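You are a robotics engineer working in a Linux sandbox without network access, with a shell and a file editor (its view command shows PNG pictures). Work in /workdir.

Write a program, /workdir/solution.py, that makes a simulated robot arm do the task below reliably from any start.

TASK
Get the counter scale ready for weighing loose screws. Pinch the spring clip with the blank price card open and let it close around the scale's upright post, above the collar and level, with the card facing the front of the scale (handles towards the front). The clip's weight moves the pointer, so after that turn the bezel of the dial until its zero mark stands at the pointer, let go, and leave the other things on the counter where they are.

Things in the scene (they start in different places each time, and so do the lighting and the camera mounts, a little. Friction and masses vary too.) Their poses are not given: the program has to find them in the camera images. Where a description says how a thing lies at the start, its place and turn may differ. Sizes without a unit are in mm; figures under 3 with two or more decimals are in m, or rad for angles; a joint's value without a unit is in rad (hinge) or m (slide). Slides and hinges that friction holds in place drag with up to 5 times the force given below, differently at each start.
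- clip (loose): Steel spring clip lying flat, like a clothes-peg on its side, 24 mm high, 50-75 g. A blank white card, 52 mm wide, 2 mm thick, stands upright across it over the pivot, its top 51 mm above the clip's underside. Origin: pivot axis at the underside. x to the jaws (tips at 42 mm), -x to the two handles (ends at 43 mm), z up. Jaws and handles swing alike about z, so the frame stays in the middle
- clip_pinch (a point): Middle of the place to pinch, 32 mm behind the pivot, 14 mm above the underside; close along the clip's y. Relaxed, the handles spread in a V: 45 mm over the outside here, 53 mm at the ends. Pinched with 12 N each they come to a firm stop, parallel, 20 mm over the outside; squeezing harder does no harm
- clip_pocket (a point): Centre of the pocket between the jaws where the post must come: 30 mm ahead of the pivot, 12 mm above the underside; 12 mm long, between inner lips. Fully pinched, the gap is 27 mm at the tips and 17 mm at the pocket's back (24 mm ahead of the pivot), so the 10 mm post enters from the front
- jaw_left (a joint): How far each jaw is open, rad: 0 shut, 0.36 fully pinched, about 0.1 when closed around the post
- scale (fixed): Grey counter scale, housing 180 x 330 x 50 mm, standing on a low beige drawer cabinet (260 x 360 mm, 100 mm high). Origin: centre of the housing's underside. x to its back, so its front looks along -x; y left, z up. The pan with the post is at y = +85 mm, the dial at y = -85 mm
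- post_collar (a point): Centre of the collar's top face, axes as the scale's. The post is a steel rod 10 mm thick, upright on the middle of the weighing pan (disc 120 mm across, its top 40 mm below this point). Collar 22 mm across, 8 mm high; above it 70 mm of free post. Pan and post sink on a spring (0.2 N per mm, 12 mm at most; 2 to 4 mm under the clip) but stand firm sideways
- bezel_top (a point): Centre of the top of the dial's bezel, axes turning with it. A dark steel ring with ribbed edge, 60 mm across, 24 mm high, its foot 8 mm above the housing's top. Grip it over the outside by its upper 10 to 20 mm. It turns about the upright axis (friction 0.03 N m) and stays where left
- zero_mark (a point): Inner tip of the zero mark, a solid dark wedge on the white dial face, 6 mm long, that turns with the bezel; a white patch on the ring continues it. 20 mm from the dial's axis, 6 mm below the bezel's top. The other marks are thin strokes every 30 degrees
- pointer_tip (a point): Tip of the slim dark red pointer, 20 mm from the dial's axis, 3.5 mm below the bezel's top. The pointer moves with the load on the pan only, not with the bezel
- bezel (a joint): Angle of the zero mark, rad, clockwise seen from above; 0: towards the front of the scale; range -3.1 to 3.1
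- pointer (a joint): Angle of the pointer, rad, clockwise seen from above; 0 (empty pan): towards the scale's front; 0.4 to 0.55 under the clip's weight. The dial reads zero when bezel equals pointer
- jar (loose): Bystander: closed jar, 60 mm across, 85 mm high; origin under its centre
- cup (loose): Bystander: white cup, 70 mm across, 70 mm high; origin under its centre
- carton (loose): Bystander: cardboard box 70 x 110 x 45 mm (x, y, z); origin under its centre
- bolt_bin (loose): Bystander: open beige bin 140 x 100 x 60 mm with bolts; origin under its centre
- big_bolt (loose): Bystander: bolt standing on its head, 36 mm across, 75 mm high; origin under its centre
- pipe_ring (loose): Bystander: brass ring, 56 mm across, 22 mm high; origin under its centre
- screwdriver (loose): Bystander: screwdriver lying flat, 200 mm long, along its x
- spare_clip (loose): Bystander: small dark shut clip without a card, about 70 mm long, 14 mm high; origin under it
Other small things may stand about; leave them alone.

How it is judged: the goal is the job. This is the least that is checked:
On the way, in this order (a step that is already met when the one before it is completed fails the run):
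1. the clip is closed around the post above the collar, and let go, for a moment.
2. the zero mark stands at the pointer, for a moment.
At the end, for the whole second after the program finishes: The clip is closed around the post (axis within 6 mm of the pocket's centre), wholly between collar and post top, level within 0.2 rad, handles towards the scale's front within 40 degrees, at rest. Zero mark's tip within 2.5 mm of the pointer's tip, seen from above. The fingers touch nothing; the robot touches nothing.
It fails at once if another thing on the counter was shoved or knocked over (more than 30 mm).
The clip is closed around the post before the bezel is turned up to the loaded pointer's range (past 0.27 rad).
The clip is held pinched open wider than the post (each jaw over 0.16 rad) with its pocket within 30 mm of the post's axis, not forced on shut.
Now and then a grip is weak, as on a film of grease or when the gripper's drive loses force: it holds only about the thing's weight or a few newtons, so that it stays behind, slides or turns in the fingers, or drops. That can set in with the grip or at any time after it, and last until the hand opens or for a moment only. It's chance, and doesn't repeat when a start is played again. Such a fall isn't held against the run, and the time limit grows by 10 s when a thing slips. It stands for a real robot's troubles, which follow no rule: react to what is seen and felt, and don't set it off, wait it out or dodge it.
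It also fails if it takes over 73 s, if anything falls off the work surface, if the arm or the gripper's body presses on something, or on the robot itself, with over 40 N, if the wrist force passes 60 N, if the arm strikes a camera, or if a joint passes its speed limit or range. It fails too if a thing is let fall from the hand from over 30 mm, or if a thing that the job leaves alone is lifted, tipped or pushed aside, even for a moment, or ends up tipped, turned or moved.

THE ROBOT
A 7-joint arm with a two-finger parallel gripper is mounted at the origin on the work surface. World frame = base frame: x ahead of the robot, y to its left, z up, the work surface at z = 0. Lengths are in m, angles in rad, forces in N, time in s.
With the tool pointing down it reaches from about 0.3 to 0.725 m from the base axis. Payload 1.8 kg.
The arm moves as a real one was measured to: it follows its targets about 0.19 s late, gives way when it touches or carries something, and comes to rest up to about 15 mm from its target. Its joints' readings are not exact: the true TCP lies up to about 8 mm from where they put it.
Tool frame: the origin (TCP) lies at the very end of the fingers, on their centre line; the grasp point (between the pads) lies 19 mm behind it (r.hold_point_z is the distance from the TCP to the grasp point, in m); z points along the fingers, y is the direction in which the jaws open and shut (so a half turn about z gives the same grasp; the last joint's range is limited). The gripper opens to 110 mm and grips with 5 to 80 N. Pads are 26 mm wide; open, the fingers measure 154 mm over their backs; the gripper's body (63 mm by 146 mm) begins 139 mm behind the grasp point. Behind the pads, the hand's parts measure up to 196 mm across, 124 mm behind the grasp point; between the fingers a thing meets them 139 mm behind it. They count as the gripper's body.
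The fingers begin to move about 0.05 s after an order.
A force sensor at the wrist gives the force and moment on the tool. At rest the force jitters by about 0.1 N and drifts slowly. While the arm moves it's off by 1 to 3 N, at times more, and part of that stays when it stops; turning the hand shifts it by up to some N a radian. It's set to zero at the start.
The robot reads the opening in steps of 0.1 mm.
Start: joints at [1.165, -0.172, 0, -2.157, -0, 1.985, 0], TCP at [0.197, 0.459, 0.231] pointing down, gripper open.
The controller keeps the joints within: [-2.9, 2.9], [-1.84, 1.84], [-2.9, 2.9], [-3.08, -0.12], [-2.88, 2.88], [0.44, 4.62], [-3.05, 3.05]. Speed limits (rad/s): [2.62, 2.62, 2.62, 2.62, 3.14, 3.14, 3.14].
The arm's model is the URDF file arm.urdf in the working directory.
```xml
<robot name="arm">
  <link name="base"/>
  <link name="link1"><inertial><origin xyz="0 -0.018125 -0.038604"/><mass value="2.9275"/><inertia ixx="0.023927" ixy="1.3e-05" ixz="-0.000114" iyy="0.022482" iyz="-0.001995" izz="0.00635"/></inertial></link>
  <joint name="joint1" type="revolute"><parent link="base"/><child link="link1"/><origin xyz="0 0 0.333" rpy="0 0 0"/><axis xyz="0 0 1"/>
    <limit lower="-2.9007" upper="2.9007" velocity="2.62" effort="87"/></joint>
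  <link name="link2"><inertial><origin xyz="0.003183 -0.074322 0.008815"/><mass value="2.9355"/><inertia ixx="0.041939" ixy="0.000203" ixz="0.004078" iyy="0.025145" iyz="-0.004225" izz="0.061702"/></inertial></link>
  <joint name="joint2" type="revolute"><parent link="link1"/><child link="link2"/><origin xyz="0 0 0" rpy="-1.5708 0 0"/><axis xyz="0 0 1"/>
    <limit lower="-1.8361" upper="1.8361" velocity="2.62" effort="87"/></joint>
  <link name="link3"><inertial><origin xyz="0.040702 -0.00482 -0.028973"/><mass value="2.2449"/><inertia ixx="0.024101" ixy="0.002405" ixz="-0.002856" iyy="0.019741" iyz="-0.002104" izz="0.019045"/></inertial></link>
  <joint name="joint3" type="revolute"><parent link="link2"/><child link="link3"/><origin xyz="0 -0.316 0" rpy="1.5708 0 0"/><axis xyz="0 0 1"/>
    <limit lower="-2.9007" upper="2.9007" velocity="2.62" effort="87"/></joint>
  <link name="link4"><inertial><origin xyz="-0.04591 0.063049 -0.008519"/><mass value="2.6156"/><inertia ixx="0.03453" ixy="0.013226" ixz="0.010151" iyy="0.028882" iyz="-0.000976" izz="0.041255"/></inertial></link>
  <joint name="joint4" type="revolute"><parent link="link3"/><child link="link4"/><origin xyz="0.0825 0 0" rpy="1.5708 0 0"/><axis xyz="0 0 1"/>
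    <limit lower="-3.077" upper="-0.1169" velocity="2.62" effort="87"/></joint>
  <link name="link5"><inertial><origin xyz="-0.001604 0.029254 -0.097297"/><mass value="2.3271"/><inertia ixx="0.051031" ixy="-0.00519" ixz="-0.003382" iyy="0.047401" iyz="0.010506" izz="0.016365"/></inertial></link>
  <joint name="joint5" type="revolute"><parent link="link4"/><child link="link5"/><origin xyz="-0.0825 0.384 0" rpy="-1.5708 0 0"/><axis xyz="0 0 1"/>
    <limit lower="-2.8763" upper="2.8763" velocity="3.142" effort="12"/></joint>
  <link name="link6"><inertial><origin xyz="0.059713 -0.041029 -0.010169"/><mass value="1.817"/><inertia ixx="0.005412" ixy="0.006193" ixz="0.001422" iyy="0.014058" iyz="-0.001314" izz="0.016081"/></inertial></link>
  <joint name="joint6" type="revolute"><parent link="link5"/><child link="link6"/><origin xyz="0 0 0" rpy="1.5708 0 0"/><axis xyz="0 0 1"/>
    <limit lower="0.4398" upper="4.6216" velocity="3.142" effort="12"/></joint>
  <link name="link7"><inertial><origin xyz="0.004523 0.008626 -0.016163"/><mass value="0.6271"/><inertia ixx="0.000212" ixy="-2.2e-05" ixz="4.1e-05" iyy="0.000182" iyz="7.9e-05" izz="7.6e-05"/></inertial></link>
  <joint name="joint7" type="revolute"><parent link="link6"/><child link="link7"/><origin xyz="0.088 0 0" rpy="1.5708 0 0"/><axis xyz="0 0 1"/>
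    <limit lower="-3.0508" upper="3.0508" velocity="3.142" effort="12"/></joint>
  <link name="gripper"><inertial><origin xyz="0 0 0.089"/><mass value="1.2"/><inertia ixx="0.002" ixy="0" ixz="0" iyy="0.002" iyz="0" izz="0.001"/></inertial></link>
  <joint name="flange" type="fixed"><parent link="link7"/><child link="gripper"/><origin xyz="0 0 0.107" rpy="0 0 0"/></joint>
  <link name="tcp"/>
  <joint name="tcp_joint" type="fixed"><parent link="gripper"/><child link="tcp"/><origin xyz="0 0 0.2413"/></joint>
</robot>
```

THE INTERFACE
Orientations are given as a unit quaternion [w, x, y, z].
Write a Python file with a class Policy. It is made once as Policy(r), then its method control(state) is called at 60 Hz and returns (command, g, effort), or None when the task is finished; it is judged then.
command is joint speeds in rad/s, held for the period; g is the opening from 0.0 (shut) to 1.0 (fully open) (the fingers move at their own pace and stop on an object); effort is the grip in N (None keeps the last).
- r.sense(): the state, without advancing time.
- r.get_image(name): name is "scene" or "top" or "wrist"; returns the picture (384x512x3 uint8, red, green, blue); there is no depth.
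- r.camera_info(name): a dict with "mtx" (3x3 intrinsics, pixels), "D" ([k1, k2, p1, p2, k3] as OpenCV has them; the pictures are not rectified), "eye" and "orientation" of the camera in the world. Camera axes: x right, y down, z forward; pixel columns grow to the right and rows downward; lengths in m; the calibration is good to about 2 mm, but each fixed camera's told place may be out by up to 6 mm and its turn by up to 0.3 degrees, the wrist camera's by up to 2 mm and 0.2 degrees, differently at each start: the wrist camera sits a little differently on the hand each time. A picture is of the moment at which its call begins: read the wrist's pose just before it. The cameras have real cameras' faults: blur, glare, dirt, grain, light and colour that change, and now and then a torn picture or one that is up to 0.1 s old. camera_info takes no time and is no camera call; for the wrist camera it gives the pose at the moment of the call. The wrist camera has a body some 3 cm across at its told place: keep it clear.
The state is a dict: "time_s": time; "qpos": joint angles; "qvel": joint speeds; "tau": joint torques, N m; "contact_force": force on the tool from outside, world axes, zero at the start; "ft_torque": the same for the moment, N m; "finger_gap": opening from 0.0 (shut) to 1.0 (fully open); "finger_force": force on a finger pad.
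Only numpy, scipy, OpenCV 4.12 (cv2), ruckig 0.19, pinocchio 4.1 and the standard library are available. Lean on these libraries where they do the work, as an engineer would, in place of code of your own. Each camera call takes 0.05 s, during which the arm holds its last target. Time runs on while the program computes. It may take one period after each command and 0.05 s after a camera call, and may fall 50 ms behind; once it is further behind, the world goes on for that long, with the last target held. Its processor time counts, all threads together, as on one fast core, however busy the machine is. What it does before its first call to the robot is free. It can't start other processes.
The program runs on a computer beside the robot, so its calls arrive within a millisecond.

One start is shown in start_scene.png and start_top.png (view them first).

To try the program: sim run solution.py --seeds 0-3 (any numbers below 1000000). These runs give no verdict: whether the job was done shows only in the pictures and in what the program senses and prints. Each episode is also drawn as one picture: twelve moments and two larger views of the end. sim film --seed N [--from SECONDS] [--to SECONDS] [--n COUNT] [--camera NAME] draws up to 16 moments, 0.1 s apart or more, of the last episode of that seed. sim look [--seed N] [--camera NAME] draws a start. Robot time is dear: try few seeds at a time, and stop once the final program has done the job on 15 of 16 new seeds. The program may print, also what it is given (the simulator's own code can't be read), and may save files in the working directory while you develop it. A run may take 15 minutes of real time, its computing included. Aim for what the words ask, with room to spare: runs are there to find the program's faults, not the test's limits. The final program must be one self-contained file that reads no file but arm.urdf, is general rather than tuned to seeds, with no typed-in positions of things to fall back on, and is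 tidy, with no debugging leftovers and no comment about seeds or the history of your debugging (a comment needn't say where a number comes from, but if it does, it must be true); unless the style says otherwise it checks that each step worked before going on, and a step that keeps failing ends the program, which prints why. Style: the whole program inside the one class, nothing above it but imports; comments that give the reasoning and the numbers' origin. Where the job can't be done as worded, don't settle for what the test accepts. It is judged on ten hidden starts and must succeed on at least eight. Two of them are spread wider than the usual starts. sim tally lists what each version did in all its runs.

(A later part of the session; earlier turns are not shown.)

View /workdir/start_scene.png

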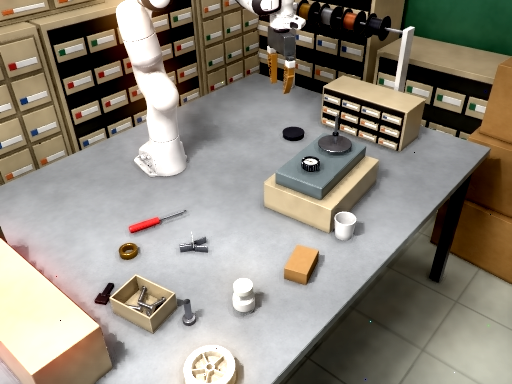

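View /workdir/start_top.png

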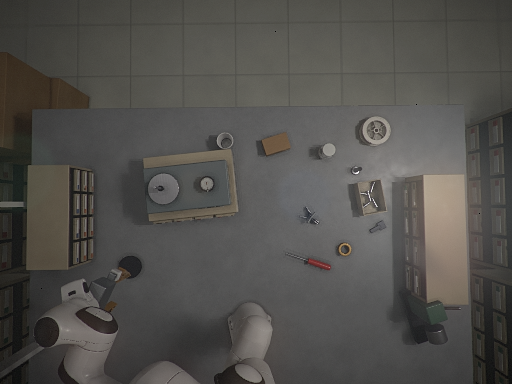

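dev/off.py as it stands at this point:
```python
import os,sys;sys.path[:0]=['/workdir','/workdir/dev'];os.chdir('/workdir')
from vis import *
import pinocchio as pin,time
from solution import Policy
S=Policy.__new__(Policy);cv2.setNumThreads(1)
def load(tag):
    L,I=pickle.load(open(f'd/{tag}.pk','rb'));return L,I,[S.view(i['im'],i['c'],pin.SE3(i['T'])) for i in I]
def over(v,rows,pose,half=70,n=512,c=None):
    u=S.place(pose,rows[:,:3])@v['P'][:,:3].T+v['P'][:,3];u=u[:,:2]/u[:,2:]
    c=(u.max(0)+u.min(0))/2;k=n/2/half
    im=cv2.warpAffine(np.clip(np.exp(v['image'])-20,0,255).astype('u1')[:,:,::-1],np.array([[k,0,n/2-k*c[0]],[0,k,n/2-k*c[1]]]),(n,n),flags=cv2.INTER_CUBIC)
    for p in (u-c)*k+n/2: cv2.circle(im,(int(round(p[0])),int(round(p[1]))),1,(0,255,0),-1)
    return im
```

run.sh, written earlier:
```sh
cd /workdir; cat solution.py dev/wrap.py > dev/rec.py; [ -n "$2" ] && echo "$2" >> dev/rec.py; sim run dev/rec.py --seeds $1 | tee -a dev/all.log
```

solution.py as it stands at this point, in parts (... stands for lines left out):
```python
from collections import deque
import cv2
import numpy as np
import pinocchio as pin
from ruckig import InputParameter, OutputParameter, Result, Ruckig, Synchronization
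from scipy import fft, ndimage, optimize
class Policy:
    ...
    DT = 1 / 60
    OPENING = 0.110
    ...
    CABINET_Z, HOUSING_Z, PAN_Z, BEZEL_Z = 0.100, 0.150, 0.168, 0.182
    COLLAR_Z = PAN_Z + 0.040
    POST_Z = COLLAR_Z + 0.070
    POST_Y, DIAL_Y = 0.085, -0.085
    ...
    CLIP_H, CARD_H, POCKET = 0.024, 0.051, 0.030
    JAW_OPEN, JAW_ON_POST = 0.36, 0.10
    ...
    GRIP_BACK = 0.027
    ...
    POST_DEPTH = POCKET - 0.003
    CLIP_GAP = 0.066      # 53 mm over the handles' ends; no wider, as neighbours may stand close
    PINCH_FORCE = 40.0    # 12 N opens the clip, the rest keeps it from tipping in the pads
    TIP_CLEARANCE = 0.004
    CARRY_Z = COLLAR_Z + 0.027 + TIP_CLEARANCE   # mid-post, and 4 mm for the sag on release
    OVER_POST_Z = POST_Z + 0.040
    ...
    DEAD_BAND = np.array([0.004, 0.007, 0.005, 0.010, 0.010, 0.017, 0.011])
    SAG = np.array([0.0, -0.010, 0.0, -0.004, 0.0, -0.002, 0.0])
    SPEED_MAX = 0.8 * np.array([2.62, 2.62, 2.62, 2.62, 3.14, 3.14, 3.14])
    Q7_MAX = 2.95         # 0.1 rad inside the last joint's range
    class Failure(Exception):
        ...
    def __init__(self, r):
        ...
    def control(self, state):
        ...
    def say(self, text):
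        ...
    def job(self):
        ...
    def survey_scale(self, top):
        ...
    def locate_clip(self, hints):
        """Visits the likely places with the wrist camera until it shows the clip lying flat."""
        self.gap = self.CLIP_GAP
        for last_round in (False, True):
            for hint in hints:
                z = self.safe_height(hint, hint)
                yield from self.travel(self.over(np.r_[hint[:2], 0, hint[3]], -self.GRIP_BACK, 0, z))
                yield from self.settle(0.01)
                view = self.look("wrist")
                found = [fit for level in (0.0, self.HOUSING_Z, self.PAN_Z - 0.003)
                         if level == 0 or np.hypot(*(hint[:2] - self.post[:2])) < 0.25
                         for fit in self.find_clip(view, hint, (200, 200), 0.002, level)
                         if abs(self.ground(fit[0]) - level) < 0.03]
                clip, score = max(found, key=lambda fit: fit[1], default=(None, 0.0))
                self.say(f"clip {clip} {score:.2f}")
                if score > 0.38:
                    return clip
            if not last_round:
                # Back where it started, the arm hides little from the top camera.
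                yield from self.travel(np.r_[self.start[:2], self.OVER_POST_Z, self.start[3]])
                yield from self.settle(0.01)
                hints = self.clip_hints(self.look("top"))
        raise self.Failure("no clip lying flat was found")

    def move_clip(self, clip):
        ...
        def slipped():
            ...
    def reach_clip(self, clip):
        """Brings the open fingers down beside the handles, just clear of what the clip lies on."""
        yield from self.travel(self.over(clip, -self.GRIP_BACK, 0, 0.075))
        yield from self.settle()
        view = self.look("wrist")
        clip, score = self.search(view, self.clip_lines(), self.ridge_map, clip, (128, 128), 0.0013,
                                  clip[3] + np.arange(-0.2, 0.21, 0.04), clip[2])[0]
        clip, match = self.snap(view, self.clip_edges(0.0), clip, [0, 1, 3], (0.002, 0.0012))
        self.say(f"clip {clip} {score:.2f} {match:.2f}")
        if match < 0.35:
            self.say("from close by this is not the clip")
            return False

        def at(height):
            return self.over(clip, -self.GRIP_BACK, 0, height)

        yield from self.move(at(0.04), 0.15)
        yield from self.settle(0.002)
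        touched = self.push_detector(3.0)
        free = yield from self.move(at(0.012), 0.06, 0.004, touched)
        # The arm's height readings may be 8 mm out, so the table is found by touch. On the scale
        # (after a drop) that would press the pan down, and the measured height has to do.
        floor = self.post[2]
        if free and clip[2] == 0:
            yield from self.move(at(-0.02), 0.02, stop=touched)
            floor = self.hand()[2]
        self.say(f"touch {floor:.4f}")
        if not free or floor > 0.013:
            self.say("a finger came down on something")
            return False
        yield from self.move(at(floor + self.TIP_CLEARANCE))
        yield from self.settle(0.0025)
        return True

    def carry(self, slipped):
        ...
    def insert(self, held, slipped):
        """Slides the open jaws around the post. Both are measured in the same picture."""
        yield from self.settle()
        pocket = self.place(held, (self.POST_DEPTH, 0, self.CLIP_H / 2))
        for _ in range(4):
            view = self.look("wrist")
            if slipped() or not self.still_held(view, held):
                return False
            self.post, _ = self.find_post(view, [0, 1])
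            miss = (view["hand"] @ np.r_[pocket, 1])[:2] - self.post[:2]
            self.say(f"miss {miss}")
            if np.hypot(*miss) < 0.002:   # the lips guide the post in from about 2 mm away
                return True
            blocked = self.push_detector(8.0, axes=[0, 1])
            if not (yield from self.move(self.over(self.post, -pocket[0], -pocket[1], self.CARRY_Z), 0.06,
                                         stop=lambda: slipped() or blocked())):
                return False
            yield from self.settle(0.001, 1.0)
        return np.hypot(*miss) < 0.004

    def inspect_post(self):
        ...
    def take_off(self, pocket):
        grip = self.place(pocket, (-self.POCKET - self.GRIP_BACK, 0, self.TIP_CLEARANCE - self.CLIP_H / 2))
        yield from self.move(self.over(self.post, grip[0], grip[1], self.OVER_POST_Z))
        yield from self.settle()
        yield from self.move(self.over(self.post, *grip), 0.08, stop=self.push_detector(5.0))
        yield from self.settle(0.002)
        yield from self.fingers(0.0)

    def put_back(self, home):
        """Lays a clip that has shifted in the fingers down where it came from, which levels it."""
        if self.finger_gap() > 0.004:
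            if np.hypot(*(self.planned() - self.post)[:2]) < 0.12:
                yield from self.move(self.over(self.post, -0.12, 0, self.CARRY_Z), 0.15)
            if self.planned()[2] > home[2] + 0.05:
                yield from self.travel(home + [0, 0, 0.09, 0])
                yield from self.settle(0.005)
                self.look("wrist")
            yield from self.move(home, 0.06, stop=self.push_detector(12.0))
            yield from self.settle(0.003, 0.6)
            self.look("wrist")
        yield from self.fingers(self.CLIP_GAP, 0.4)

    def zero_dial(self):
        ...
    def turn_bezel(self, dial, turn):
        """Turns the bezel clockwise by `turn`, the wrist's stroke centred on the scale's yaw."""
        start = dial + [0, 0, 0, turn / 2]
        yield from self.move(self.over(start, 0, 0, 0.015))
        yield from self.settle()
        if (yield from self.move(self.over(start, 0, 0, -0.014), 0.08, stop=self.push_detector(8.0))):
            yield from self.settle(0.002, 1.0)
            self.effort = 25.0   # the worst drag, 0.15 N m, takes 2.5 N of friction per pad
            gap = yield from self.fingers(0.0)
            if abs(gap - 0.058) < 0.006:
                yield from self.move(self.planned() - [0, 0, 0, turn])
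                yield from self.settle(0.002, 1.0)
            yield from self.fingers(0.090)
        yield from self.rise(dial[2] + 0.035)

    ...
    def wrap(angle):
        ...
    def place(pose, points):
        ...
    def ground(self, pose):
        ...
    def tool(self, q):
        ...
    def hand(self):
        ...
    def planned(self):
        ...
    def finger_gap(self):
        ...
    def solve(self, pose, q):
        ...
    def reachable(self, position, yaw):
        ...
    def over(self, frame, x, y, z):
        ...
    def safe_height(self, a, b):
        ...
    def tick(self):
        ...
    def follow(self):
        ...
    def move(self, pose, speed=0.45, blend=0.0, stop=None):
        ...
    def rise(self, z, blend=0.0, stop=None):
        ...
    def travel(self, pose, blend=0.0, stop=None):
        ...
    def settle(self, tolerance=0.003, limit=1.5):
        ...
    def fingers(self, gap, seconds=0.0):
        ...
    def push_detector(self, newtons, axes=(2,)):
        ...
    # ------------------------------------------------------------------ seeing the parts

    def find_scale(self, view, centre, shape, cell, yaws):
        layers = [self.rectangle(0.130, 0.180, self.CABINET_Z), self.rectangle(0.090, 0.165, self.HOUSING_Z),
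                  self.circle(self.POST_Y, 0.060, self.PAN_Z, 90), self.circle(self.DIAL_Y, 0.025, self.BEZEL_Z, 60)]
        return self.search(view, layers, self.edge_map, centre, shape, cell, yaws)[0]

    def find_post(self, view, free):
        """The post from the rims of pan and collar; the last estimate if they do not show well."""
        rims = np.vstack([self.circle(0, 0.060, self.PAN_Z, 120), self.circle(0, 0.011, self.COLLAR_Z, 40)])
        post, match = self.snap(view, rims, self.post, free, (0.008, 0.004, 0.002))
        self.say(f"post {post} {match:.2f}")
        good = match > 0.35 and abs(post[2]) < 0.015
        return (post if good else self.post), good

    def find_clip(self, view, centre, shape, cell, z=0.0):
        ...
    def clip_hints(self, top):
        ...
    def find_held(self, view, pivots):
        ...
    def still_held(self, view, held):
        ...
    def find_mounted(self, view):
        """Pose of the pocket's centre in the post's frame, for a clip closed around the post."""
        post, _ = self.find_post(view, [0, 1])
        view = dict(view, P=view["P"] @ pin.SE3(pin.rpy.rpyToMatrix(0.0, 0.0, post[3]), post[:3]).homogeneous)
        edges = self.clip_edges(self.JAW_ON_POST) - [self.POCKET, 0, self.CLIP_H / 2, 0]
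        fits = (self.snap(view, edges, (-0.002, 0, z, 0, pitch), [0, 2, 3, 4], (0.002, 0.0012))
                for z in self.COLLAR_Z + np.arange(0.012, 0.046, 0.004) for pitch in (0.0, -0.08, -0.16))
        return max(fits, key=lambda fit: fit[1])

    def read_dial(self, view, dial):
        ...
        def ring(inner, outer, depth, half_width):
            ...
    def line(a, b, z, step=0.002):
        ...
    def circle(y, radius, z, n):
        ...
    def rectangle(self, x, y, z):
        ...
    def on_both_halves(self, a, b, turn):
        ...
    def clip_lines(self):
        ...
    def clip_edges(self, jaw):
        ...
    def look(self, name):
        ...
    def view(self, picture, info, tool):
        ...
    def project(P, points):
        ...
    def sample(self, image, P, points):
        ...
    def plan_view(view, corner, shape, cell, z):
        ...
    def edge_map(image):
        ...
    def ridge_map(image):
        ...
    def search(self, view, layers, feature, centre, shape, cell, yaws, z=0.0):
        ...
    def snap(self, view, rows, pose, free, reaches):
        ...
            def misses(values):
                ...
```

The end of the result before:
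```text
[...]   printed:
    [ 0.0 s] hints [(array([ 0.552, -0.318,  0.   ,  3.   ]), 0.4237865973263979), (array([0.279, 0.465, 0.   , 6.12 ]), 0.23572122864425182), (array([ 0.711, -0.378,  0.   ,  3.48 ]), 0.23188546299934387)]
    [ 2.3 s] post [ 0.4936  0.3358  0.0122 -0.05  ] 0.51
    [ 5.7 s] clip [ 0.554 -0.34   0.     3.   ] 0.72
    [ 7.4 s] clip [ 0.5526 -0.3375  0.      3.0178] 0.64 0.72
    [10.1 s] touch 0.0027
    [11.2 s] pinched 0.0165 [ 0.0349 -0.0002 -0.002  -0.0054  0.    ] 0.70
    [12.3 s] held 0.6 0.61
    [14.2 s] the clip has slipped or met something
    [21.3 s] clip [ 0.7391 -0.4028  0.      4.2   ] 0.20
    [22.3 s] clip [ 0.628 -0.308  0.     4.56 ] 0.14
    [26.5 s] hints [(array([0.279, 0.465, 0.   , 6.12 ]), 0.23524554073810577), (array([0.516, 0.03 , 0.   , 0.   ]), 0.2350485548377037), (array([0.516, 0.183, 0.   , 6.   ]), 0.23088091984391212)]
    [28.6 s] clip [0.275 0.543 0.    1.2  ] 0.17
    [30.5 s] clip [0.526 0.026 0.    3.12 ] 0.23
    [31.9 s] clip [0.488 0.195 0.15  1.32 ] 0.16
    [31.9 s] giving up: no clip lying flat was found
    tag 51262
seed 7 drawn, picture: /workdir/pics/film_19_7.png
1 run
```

```bash
cd /workdir; sim film --seed 7 --from 13.5 --to 16.5 --n 12 --camera scene; cd dev; python -c "
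from off import *
L,I,V=load(51262)
S.say=print
rims = np.vstack([S.circle(0, 0.060, S.PAN_Z, 120), S.circle(0, 0.011, S.COLLAR_Z, 40)])
mont([over(V[1],rims,[0.4936,0.3358,0.0122,0])[64:448]]+[I[k]['im'][:,:,::-1] for k in (6,7,8,9,12)])"
```

View /workdir/m.png

```text
picture: /workdir/pics/part_1_7.png
```

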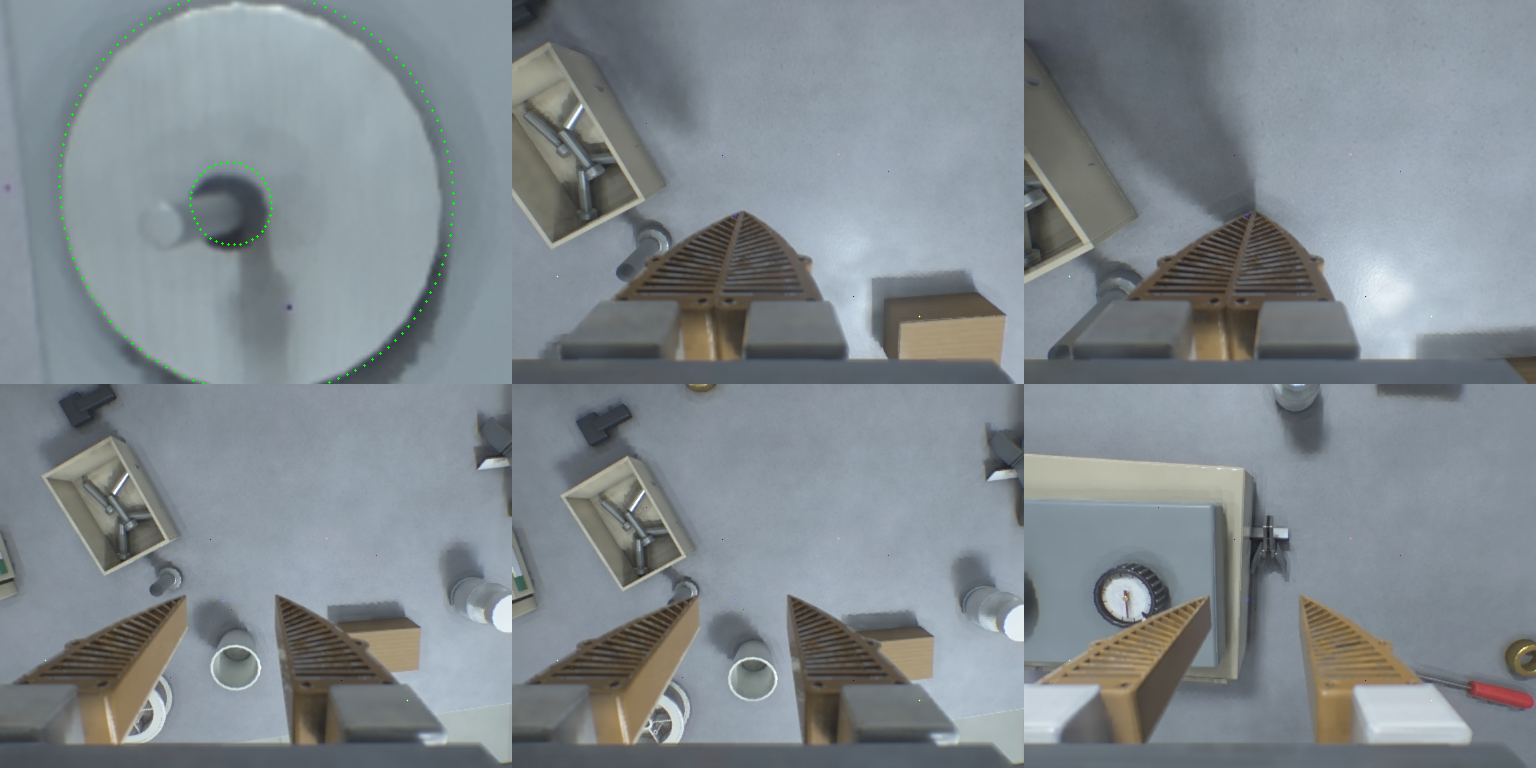

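```bash
cd /workdir; python - <<'E'
s=open('solution.py').read()
def rep(a,b):
    global s
    assert a in s,a
    s=s.replace(a,b)
rep('''        post, match = self.snap(view, rims, self.post, free, (0.008, 0.004, 0.002))
''','''        # A long first reach can catch the pan's shadow instead, so shorter ones compete with it.
        fits = (self.snap(view, rims, self.post, free, (reach, 0.0025, 0.0015)) for reach in (0.003, 0.005, 0.008))
        post, match = max(fits, key=lambda fit: fit[1])
''')
rep("abs(post[2]) < 0.015","abs(post[2]) < 0.012")
rep('''        if self.finger_gap() > 0.004:
''','''        if (yield from self.fingers(0.0)) > 0.004:   # else it has dropped out
''')
rep('''                yield from self.settle(0.005)
                self.look("wrist")
''','''                yield from self.settle(0.005)
''')
rep('''            yield from self.settle(0.003, 0.6)
            self.look("wrist")
''','''            yield from self.settle(0.003, 0.6)
''')
rep('''        yield from self.settle(0.002)
        yield from self.fingers(0.0)
''','''        yield from self.settle(0.002)
        yield from self.fingers(0.0, 0.5)
''')
rep("score > 0.38:","score > 0.36:")
rep('''                yield from self.move(self.planned() - [0, 0, 0, turn])
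''','''                # In trials the bezel stopped about 0.02 rad short of the hand's turn.
                yield from self.move(self.planned() - [0, 0, 0, turn + np.copysign(0.02, turn)])
''')
open('solution.py','w').write(s)
E
cd dev; python -c "
from off import *
import glob
S.say=lambda t:print('  ',t,end='')
for f in sorted(glob.glob('d/*.pk')):
    t=f[2:-3]
    if t=='2228166':continue
    L,I,V=load(t);sc,s0=S.find_scale(V[0],(0.5, 0.0), (160, 288), 0.005, np.arange(-1.5, 1.51, 0.05))
    sc,s1=S.find_scale(V[1],sc,(160,160),.003,sc[3]+np.arange(-.1,.11,.02));S.post=np.r_[S.place(sc,(0,.085,0)),sc[3]]
    print(t,round(s0,2),round(s1,2),S.post,end='');S.post,_=S.find_post(V[1],[0,1,2])
    for k in range(len(I)):
        if .14<I[k]['gap']<.16 and I[k]['T'][2,3]>.2 and np.linalg.norm(I[k]['T'][:2,3]-S.post[:2])<.13: S.post,_=S.find_post(V[k],[0,1]);break
    print()
"; cd ..; sh run.sh 7 "FAULT=('drop',5.9,.3)"; sh run.sh 8 "
_f=Core.find_mounted
def _g(s,v):
    p,m=_f(s,v)
    if not hasattr(s,'once'): s.once=1;p[4]=-.19
    return p,m
Core.find_mounted=_g"
```

```text
1696 0.76 0.68 [ 0.5643  0.1975  0.     -0.11  ]   post [ 0.5673  0.2005 -0.0001 -0.11  ] 0.87   post [ 0.568   0.2034 -0.0001 -0.11  ] 0.72
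19027 0.77 0.62 [ 0.5686  0.3347  0.     -0.09  ]   post [ 0.5662  0.3363 -0.0011 -0.09  ] 0.85   post [ 0.5673  0.3388 -0.0011 -0.09  ] 0.59
26172 0.62 0.6 [ 0.6245  0.2766  0.     -0.1   ]   post [ 0.6222  0.2771  0.0018 -0.1   ] 0.90   post [ 0.6228  0.2791  0.0018 -0.1   ] 0.80
27890 0.72 0.6 [0.5643 0.35   0.     0.02  ]   post [0.5619 0.3513 0.0004 0.02  ] 0.86   post [0.5626 0.3537 0.0004 0.02  ] 0.68
28321 0.73 0.72 [0.4497 0.2995 0.     0.11  ]   post [ 0.4469  0.3001 -0.0014  0.11  ] 0.86   post [ 0.4468  0.3029 -0.0014  0.11  ] 0.69
51262 0.72 0.63 [ 0.4982  0.3379  0.     -0.05  ]   post [ 0.4935  0.3358  0.0124 -0.05  ] 0.50
57486 0.83 0.72 [ 0.6253  0.1765  0.     -0.11  ]   post [ 0.626   0.1766  0.0011 -0.11  ] 0.92   post [ 0.6274  0.1786  0.0011 -0.11  ] 0.82
63420 0.65 0.58 [0.6172 0.246  0.     0.01  ]   post [0.6159 0.2452 0.0008 0.01  ] 0.90   post [0.616  0.2474 0.0008 0.01  ] 0.62
7039 0.71 0.62 [0.5831 0.3058 0.     0.07  ]   post [0.5826 0.3057 0.0015 0.07  ] 0.90   post [0.5835 0.3084 0.0015 0.07  ] 0.82
83299 0.73 0.66 [0.4496 0.3198 0.     0.17  ]   post [ 0.4509  0.321  -0.0001  0.17  ] 0.90   post [ 0.4513  0.3235 -0.0001  0.17  ] 0.74
86958 0.55 0.63 [ 0.5388  0.284   0.     -0.01  ]   post [ 0.5362  0.2855  0.     -0.01  ] 0.89   post [ 0.5367  0.2881  0.     -0.01  ] 0.65
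89846 0.63 0.56 [ 0.6566  0.2317  0.     -0.09  ]   post [ 0.6617  0.2333  0.0016 -0.09  ] 0.87   post [ 0.6629  0.2353  0.0016 -0.09  ] 0.68
seed 7: ran (36.83 s, 0.94 s of it while the program computed)
  peaks (forces smoothed over 0.04 s; joint_speed as a share of its limit): {'wrist_N': 5.29, 'joint_speed': 0.69}
  printed:
    [ 0.0 s] hints [(array([ 0.552, -0.318,  0.   ,  3.   ]), 0.4237865973263979), (array([0.279, 0.465, 0.   , 6.12 ]), 0.23572122864425182), (array([ 0.711, -0.378,  0.   ,  3.48 ]), 0.23188546299934387)]
    [ 2.3 s] post [ 0.4938  0.336   0.0122 -0.05  ] 0.52
    [ 2.3 s] post [ 0.4936  0.3362  0.0114 -0.05  ] 0.52
    [ 6.3 s] clip [ 0.554 -0.34   0.     3.   ] 0.72
    [ 8.0 s] clip [ 0.5527 -0.3375  0.      3.0194] 0.64 0.73
    [10.7 s] touch 0.0026
    [11.9 s] pinched 0.0165 [ 0.0349 -0.0002 -0.002  -0.0046  0.    ] 0.72
    [12.9 s] held 0.6 0.62
    [17.6 s] held 0.7 0.67
    [17.6 s] post [ 0.4913  0.3386  0.0114 -0.05  ] 0.44
    [17.6 s] miss [-0.0471 -0.0016]
    [17.8 s] the clip has slipped or met something
    [20.3 s] clip [0.501  0.4137 0.15   0.    ] 0.20
    [23.7 s] clip [ 0.62  -0.306  0.     4.56 ] 0.14
    [27.8 s] hints [(array([0.279, 0.465, 0.   , 6.12 ]), 0.23417208716273308), (array([0.471, 0.225, 0.   , 1.8  ]), 0.23176747933030128), (array([0.186, 0.447, 0.   , 0.   ]), 0.22538555413484573)]
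    [29.9 s] clip [0.275 0.543 0.    1.2  ] 0.16
    [32.6 s] clip [0.487 0.273 0.165 2.88 ] 0.14
    [35.4 s] clip [0.242 0.459 0.    0.48 ] 0.16
    [35.4 s] giving up: no clip lying flat was found
    tag 51262
seed 7 drawn, picture: /workdir/pics/film_20_7.png
1 run
seed 8: ran (59.7 s, 0.92 s of it while the program computed)
  peaks (forces smoothed over 0.04 s; joint_speed as a share of its limit): {'wrist_N': 12.85, 'joint_speed': 0.53}
  printed:
    [ 0.0 s] hints [(array([ 0.447, -0.249,  0.   ,  4.44 ]), 0.42135189473629), (array([0.687, 0.054, 0.   , 4.68 ]), 0.20613005384802818), (array([0.285, 0.474, 0.   , 6.24 ]), 0.20404906012117863)]
    [ 2.7 s] post [0.4611 0.2518 0.001  0.1   ] 0.87
    [ 5.3 s] clip [ 0.451 -0.251  0.     4.44 ] 0.75
    [ 6.9 s] clip [ 0.4509 -0.2491  0.      4.4155] 0.67 0.77
    [ 9.6 s] touch 0.0020
    [11.0 s] pinched 0.0165 [ 0.0334 -0.0004 -0.002  -0.0034  0.    ] 0.76
    [11.8 s] held 0.9 0.78
    [15.5 s] held 1.2 0.63
    [15.5 s] post [0.4619 0.2549 0.001  0.1   ] 0.80
    [15.5 s] miss [-0.0501 -0.0087]
    [17.7 s] held 1.2 0.67
    [17.7 s] post [0.4618 0.2529 0.001  0.1   ] 0.66
    [17.7 s] miss [-0.0001  0.002 ]
    [20.8 s] post [0.4612 0.2518 0.001  0.1   ] 0.33
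    [20.8 s] on post [-0.0015  0.      0.2472 -0.0154 -0.19  ] 0.46
    [20.8 s] clip on the post, its middle 39 mm above the collar, tilt -0.19 rad
    [20.8 s] it sits badly and is taken off again
    [33.7 s] clip [ 0.4551 -0.2464  0.      4.44  ] 0.63
    [35.9 s] clip [ 0.4537 -0.2432  0.      4.4046] 0.70 0.76
    [39.2 s] touch 0.0020
    [40.4 s] pinched 0.0165 [ 0.0335 -0.0002 -0.002   0.0007  0.    ] 0.83
    [41.2 s] held 1.0 0.75
    [44.9 s] held 1.2 0.56
    [44.9 s] post [0.462  0.2549 0.001  0.1   ] 0.76
    [44.9 s] miss [-0.0494 -0.0073]
    [46.9 s] held 1.6 0.62
    [46.9 s] post [0.4618 0.2529 0.001  0.1   ] 0.66
    [46.9 s] miss [-0.0007  0.0018]
    [49.8 s] post [0.4593 0.253  0.001  0.1   ] 0.33
    [49.8 s] on post [-0.0034  0.      0.2351 -0.0105 -0.1452] 0.47
    [49.8 s] clip on the post, its middle 27 mm above the collar, tilt -0.15 rad
    [51.6 s] dial [0.4725 0.08   0.183  0.1   ] 0.16 0.75 0.18 [0.242  0.0672]
    [51.6 s] pointer at 0.48 rad, zero mark at -0.78 rad
    [58.2 s] dial [0.4723 0.0805 0.183  0.1   ] 0.12 0.85 0.20 [0.1617 0.0615]
    [58.2 s] pointer at 0.50 rad, zero mark at 0.46 rad
    END 58.25
    [58.2 s] done
    tag 2828
seed 8 drawn, picture: /workdir/pics/film_21_8.png
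1 run
```

```bash
cd /workdir/dev; python -c "
from off import *
L,I,V=load(51262)
rims = np.vstack([S.circle(0, 0.060, S.PAN_Z, 120), S.circle(0, 0.011, S.COLLAR_Z, 40)])
for st in ([.4982,.3379,0,0],[.492,.336,0,0],[.490,.336,0,0]):
  for r in ((.003,.0025,.0015),(.008,.004,.002),(.012,.006,.003,.002)): print(st,r,S.snap(V[1],rims,st,[0,1,2],r))
p=S.snap(V[1],rims,[.490,.336,0,0],[0,1,2],(.004,.002))[0]
o=[over(V[1],rims,[.4982,.3379,0,0]),over(V[1],rims,p),cv2.resize(I[8]['im'][:,64:448,::-1],(512,512))]
L,I,V=load(2828)
ks=[k for k in range(len(I)) if I[k]['T'][2,3]>.3 and I[k]['t']>15];print(ks)
for k in ks:
  for st in ([.4618,.2529,.001,0],[.458,.252,-.002,0]): print(S.snap(V[k],rims,st,[0,1],(.005,.0025,.0015)))
o+=[over(V[k],rims,[0.4593,0.253,0.001,0]) for k in ks]
mont(o)"
```

View /workdir/m.png

```text
[0.4982, 0.3379, 0, 0] (0.003, 0.0025, 0.0015) (array([0.4949, 0.337 , 0.0063, 0.    ]), np.float64(0.35255238861382426))
[0.4982, 0.3379, 0, 0] (0.008, 0.004, 0.002) (array([0.4937, 0.336 , 0.0117, 0.    ]), np.float64(0.5290902739326653))
[0.4982, 0.3379, 0, 0] (0.012, 0.006, 0.003, 0.002) (array([ 0.4916,  0.3396, -0.    ,  0.    ]), np.float64(0.8501364856853749))
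[0.492, 0.336, 0, 0] (0.003, 0.0025, 0.0015) (array([0.4916, 0.3396, 0.0001, 0.    ]), np.float64(0.849996464073589))
[0.492, 0.336, 0, 0] (0.008, 0.004, 0.002) (array([0.4916, 0.3396, 0.0001, 0.    ]), np.float64(0.849972737573663))
[0.492, 0.336, 0, 0] (0.012, 0.006, 0.003, 0.002) (array([0.4916, 0.3396, 0.    , 0.    ]), np.float64(0.8499680805241476))
[0.49, 0.336, 0, 0] (0.003, 0.0025, 0.0015) (array([0.4918, 0.3394, 0.0006, 0.    ]), np.float64(0.7793451668409931))
[0.49, 0.336, 0, 0] (0.008, 0.004, 0.002) (array([0.4916, 0.3396, 0.0001, 0.    ]), np.float64(0.84996162837804))
[0.49, 0.336, 0, 0] (0.012, 0.006, 0.003, 0.002) (array([0.4916, 0.3396, 0.    , 0.    ]), np.float64(0.8499760153320516))
[8, 15]
(array([0.4612, 0.2519, 0.001 , 0.    ]), np.float64(0.32060175365038346))
(array([ 0.4581,  0.2508, -0.002 ,  0.    ]), np.float64(0.6771932118207555))
(array([0.461 , 0.2521, 0.001 , 0.    ]), np.float64(0.3108472995743129))
(array([ 0.4579,  0.251 , -0.002 ,  0.    ]), np.float64(0.6368420710465077))
```

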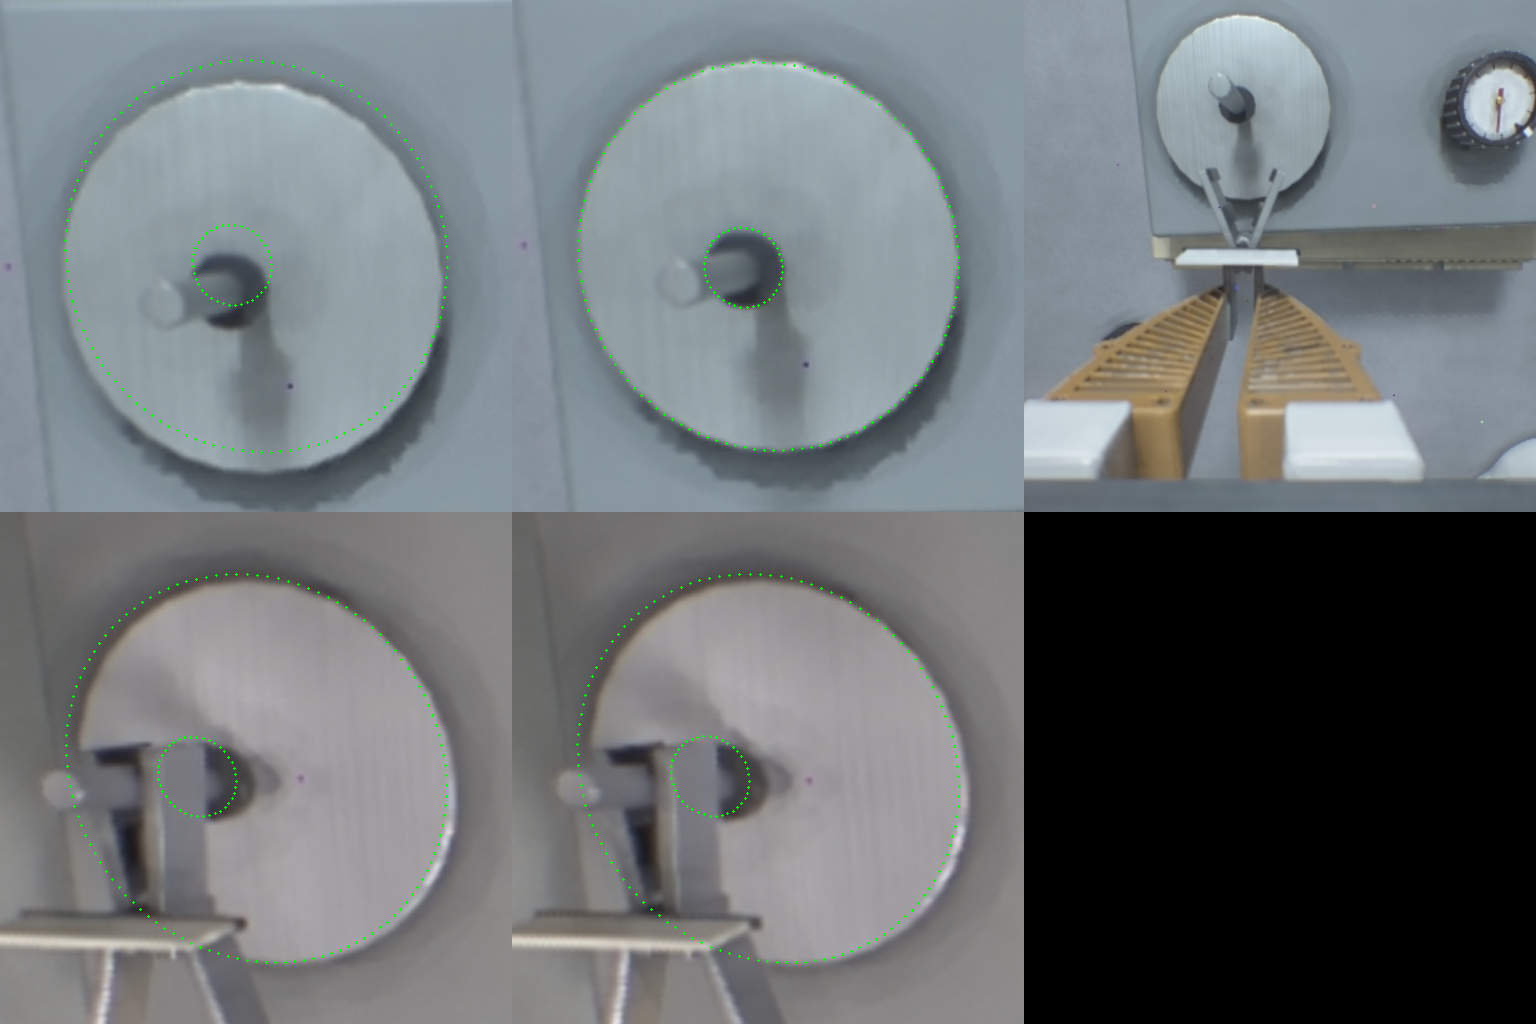

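```bash
cd /workdir; python - <<'E'
s=open('solution.py').read()
def rep(a,b):
    global s
    assert a in s,a
    s=s.replace(a,b)
rep('''    def find_post(self, view, free):''','''    def find_post(self, view, free, sunk=0.0):''')
rep('''        # A long first reach can catch the pan's shadow instead, so shorter ones compete with it.
        fits = (self.snap(view, rims, self.post, free, (reach, 0.0025, 0.0015)) for reach in (0.003, 0.005, 0.008))
''','''        # A single start can catch on the pan's shadow, so several compete.
        fits = (self.snap(view, rims - [0, 0, sunk, 0], self.post + [dx, dy, 0, 0], free, (0.005, 0.002))
                for dx in (-0.006, 0, 0.006) for dy in (-0.006, 0, 0.006))
''')
rep("good = match > 0.35","good = match > 0.4")
rep("post, _ = self.find_post(view, [0, 1])\n        view = dict","post, _ = self.find_post(view, [0, 1], sunk=0.003)\n        view = dict")
open('solution.py','w').write(s)
E
cd dev; python -c "
from off import *
import glob
S.say=lambda t:print('  ',t,end='')
for f in sorted(glob.glob('d/*.pk')):
    t=f[2:-3]
    if t=='2228166':continue
    L,I,V=load(t);sc,s0=S.find_scale(V[0],(0.5, 0.0), (160, 288), 0.005, np.arange(-1.5, 1.51, 0.05))
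    sc,s1=S.find_scale(V[1],sc,(160,160),.003,sc[3]+np.arange(-.1,.11,.02));S.post=np.r_[S.place(sc,(0,.085,0)),sc[3]]
    print(t,end='');S.post,_=S.find_post(V[1],[0,1,2])
    for k in range(len(I)):
        if .14<I[k]['gap']<.16 and I[k]['T'][2,3]>.2 and np.linalg.norm(I[k]['T'][:2,3]-S.post[:2])<.13: S.post,_=S.find_post(V[k],[0,1]);break
    for k in range(5,len(I)):
        if I[k]['T'][2,3]>.3 and np.linalg.norm(I[k]['T'][:2,3]-S.place(S.post,(-.08,-.14,0))[:2])<.02: print('\n    ',end='');print(S.find_mounted(V[k]),end='')
    print()
L,I,V=load(51262)
mont([I[k]['im'][:,:,::-1] for k in (9,11,13)])
"
```

View /workdir/m.png

```text
1696   post [ 0.5674  0.2005 -0.0003 -0.11  ] 0.89   post [ 0.5681  0.2035 -0.0003 -0.11  ] 0.74
       post [ 0.5642  0.2007 -0.0003 -0.11  ] 0.71(array([-0.0023,  0.    ,  0.235 , -0.0005, -0.0935]), np.float64(0.6501156903644353))
       post [ 0.5639  0.2006 -0.0003 -0.11  ] 0.67(array([-0.0023,  0.    ,  0.2347,  0.0059, -0.0855]), np.float64(0.6180907958957647))
       post [ 0.5642  0.2008 -0.0003 -0.11  ] 0.65(array([-0.0023,  0.    ,  0.2349, -0.0041, -0.1002]), np.float64(0.6079624191547726))
       post [ 0.5641  0.2008 -0.0003 -0.11  ] 0.66(array([-0.0025,  0.    ,  0.2349,  0.0058, -0.08  ]), np.float64(0.6304271285058072))
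       post [ 0.5641  0.201  -0.0003 -0.11  ] 0.66(array([-0.0024,  0.    ,  0.2345,  0.0051, -0.0822]), np.float64(0.6319191909222486))
       post [ 0.5642  0.2009 -0.0003 -0.11  ] 0.65(array([-0.0025,  0.    ,  0.2348,  0.0035, -0.0849]), np.float64(0.6356159400742801))
       post [ 0.5642  0.2008 -0.0003 -0.11  ] 0.66(array([-0.0024,  0.    ,  0.2349,  0.0035, -0.0846]), np.float64(0.6268126629819898))
19027   post [ 0.5662  0.3363 -0.0012 -0.09  ] 0.83   post [ 0.5674  0.3388 -0.0012 -0.09  ] 0.59
26172   post [ 0.6222  0.2771  0.0018 -0.1   ] 0.88   post [ 0.6228  0.2791  0.0018 -0.1   ] 0.81
27890   post [0.562  0.3514 0.0003 0.02  ] 0.82   post [0.5626 0.3538 0.0003 0.02  ] 0.67
       post [0.5589 0.3517 0.0003 0.02  ] 0.66(array([-0.0018,  0.    ,  0.2383, -0.0177, -0.1075]), np.float64(0.58361023611406))
2828   post [0.4612 0.2519 0.0009 0.1   ] 0.87   post [0.462  0.255  0.0009 0.1   ] 0.78
       post [0.4579 0.2509 0.0009 0.1   ] 0.67(array([-0.0022,  0.    ,  0.2401, -0.0095, -0.0937]), np.float64(0.6028283519805727))
       post [0.4579 0.251  0.0009 0.1   ] 0.65(array([-0.0026,  0.    ,  0.238 , -0.0087, -0.0957]), np.float64(0.6198169112944066))
28321   post [ 0.4469  0.3001 -0.0014  0.11  ] 0.84   post [ 0.447   0.303  -0.0014  0.11  ] 0.67
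51262   post [ 0.4916  0.3396 -0.     -0.05  ] 0.85   post [ 0.4928  0.3421 -0.     -0.05  ] 0.77
57486   post [ 0.626   0.1766  0.001  -0.11  ] 0.92   post [ 0.6274  0.1786  0.001  -0.11  ] 0.82
63420   post [0.6159 0.2452 0.0008 0.01  ] 0.88   post [0.6161 0.2474 0.0008 0.01  ] 0.64
7039   post [0.5826 0.3058 0.0013 0.07  ] 0.90   post [0.5835 0.3084 0.0013 0.07  ] 0.81
       post [0.5796 0.3054 0.0013 0.07  ] 0.66(array([-0.0032,  0.    ,  0.236 ,  0.004 , -0.0664]), np.float64(0.6260724710492805))
       post [0.5789 0.3052 0.0013 0.07  ] 0.63(array([-0.0025,  0.    ,  0.2355, -0.012 , -0.0817]), np.float64(0.6018752988440453))
83299   post [0.4509 0.321  0.0001 0.17  ] 0.90   post [0.4513 0.3235 0.0001 0.17  ] 0.76
86958   post [ 0.5361  0.2854 -0.0001 -0.01  ] 0.89   post [ 0.5368  0.2882 -0.0001 -0.01  ] 0.64
89846   post [ 0.6616  0.2332  0.0019 -0.09  ] 0.87   post [ 0.6627  0.2352  0.0019 -0.09  ] 0.71
```

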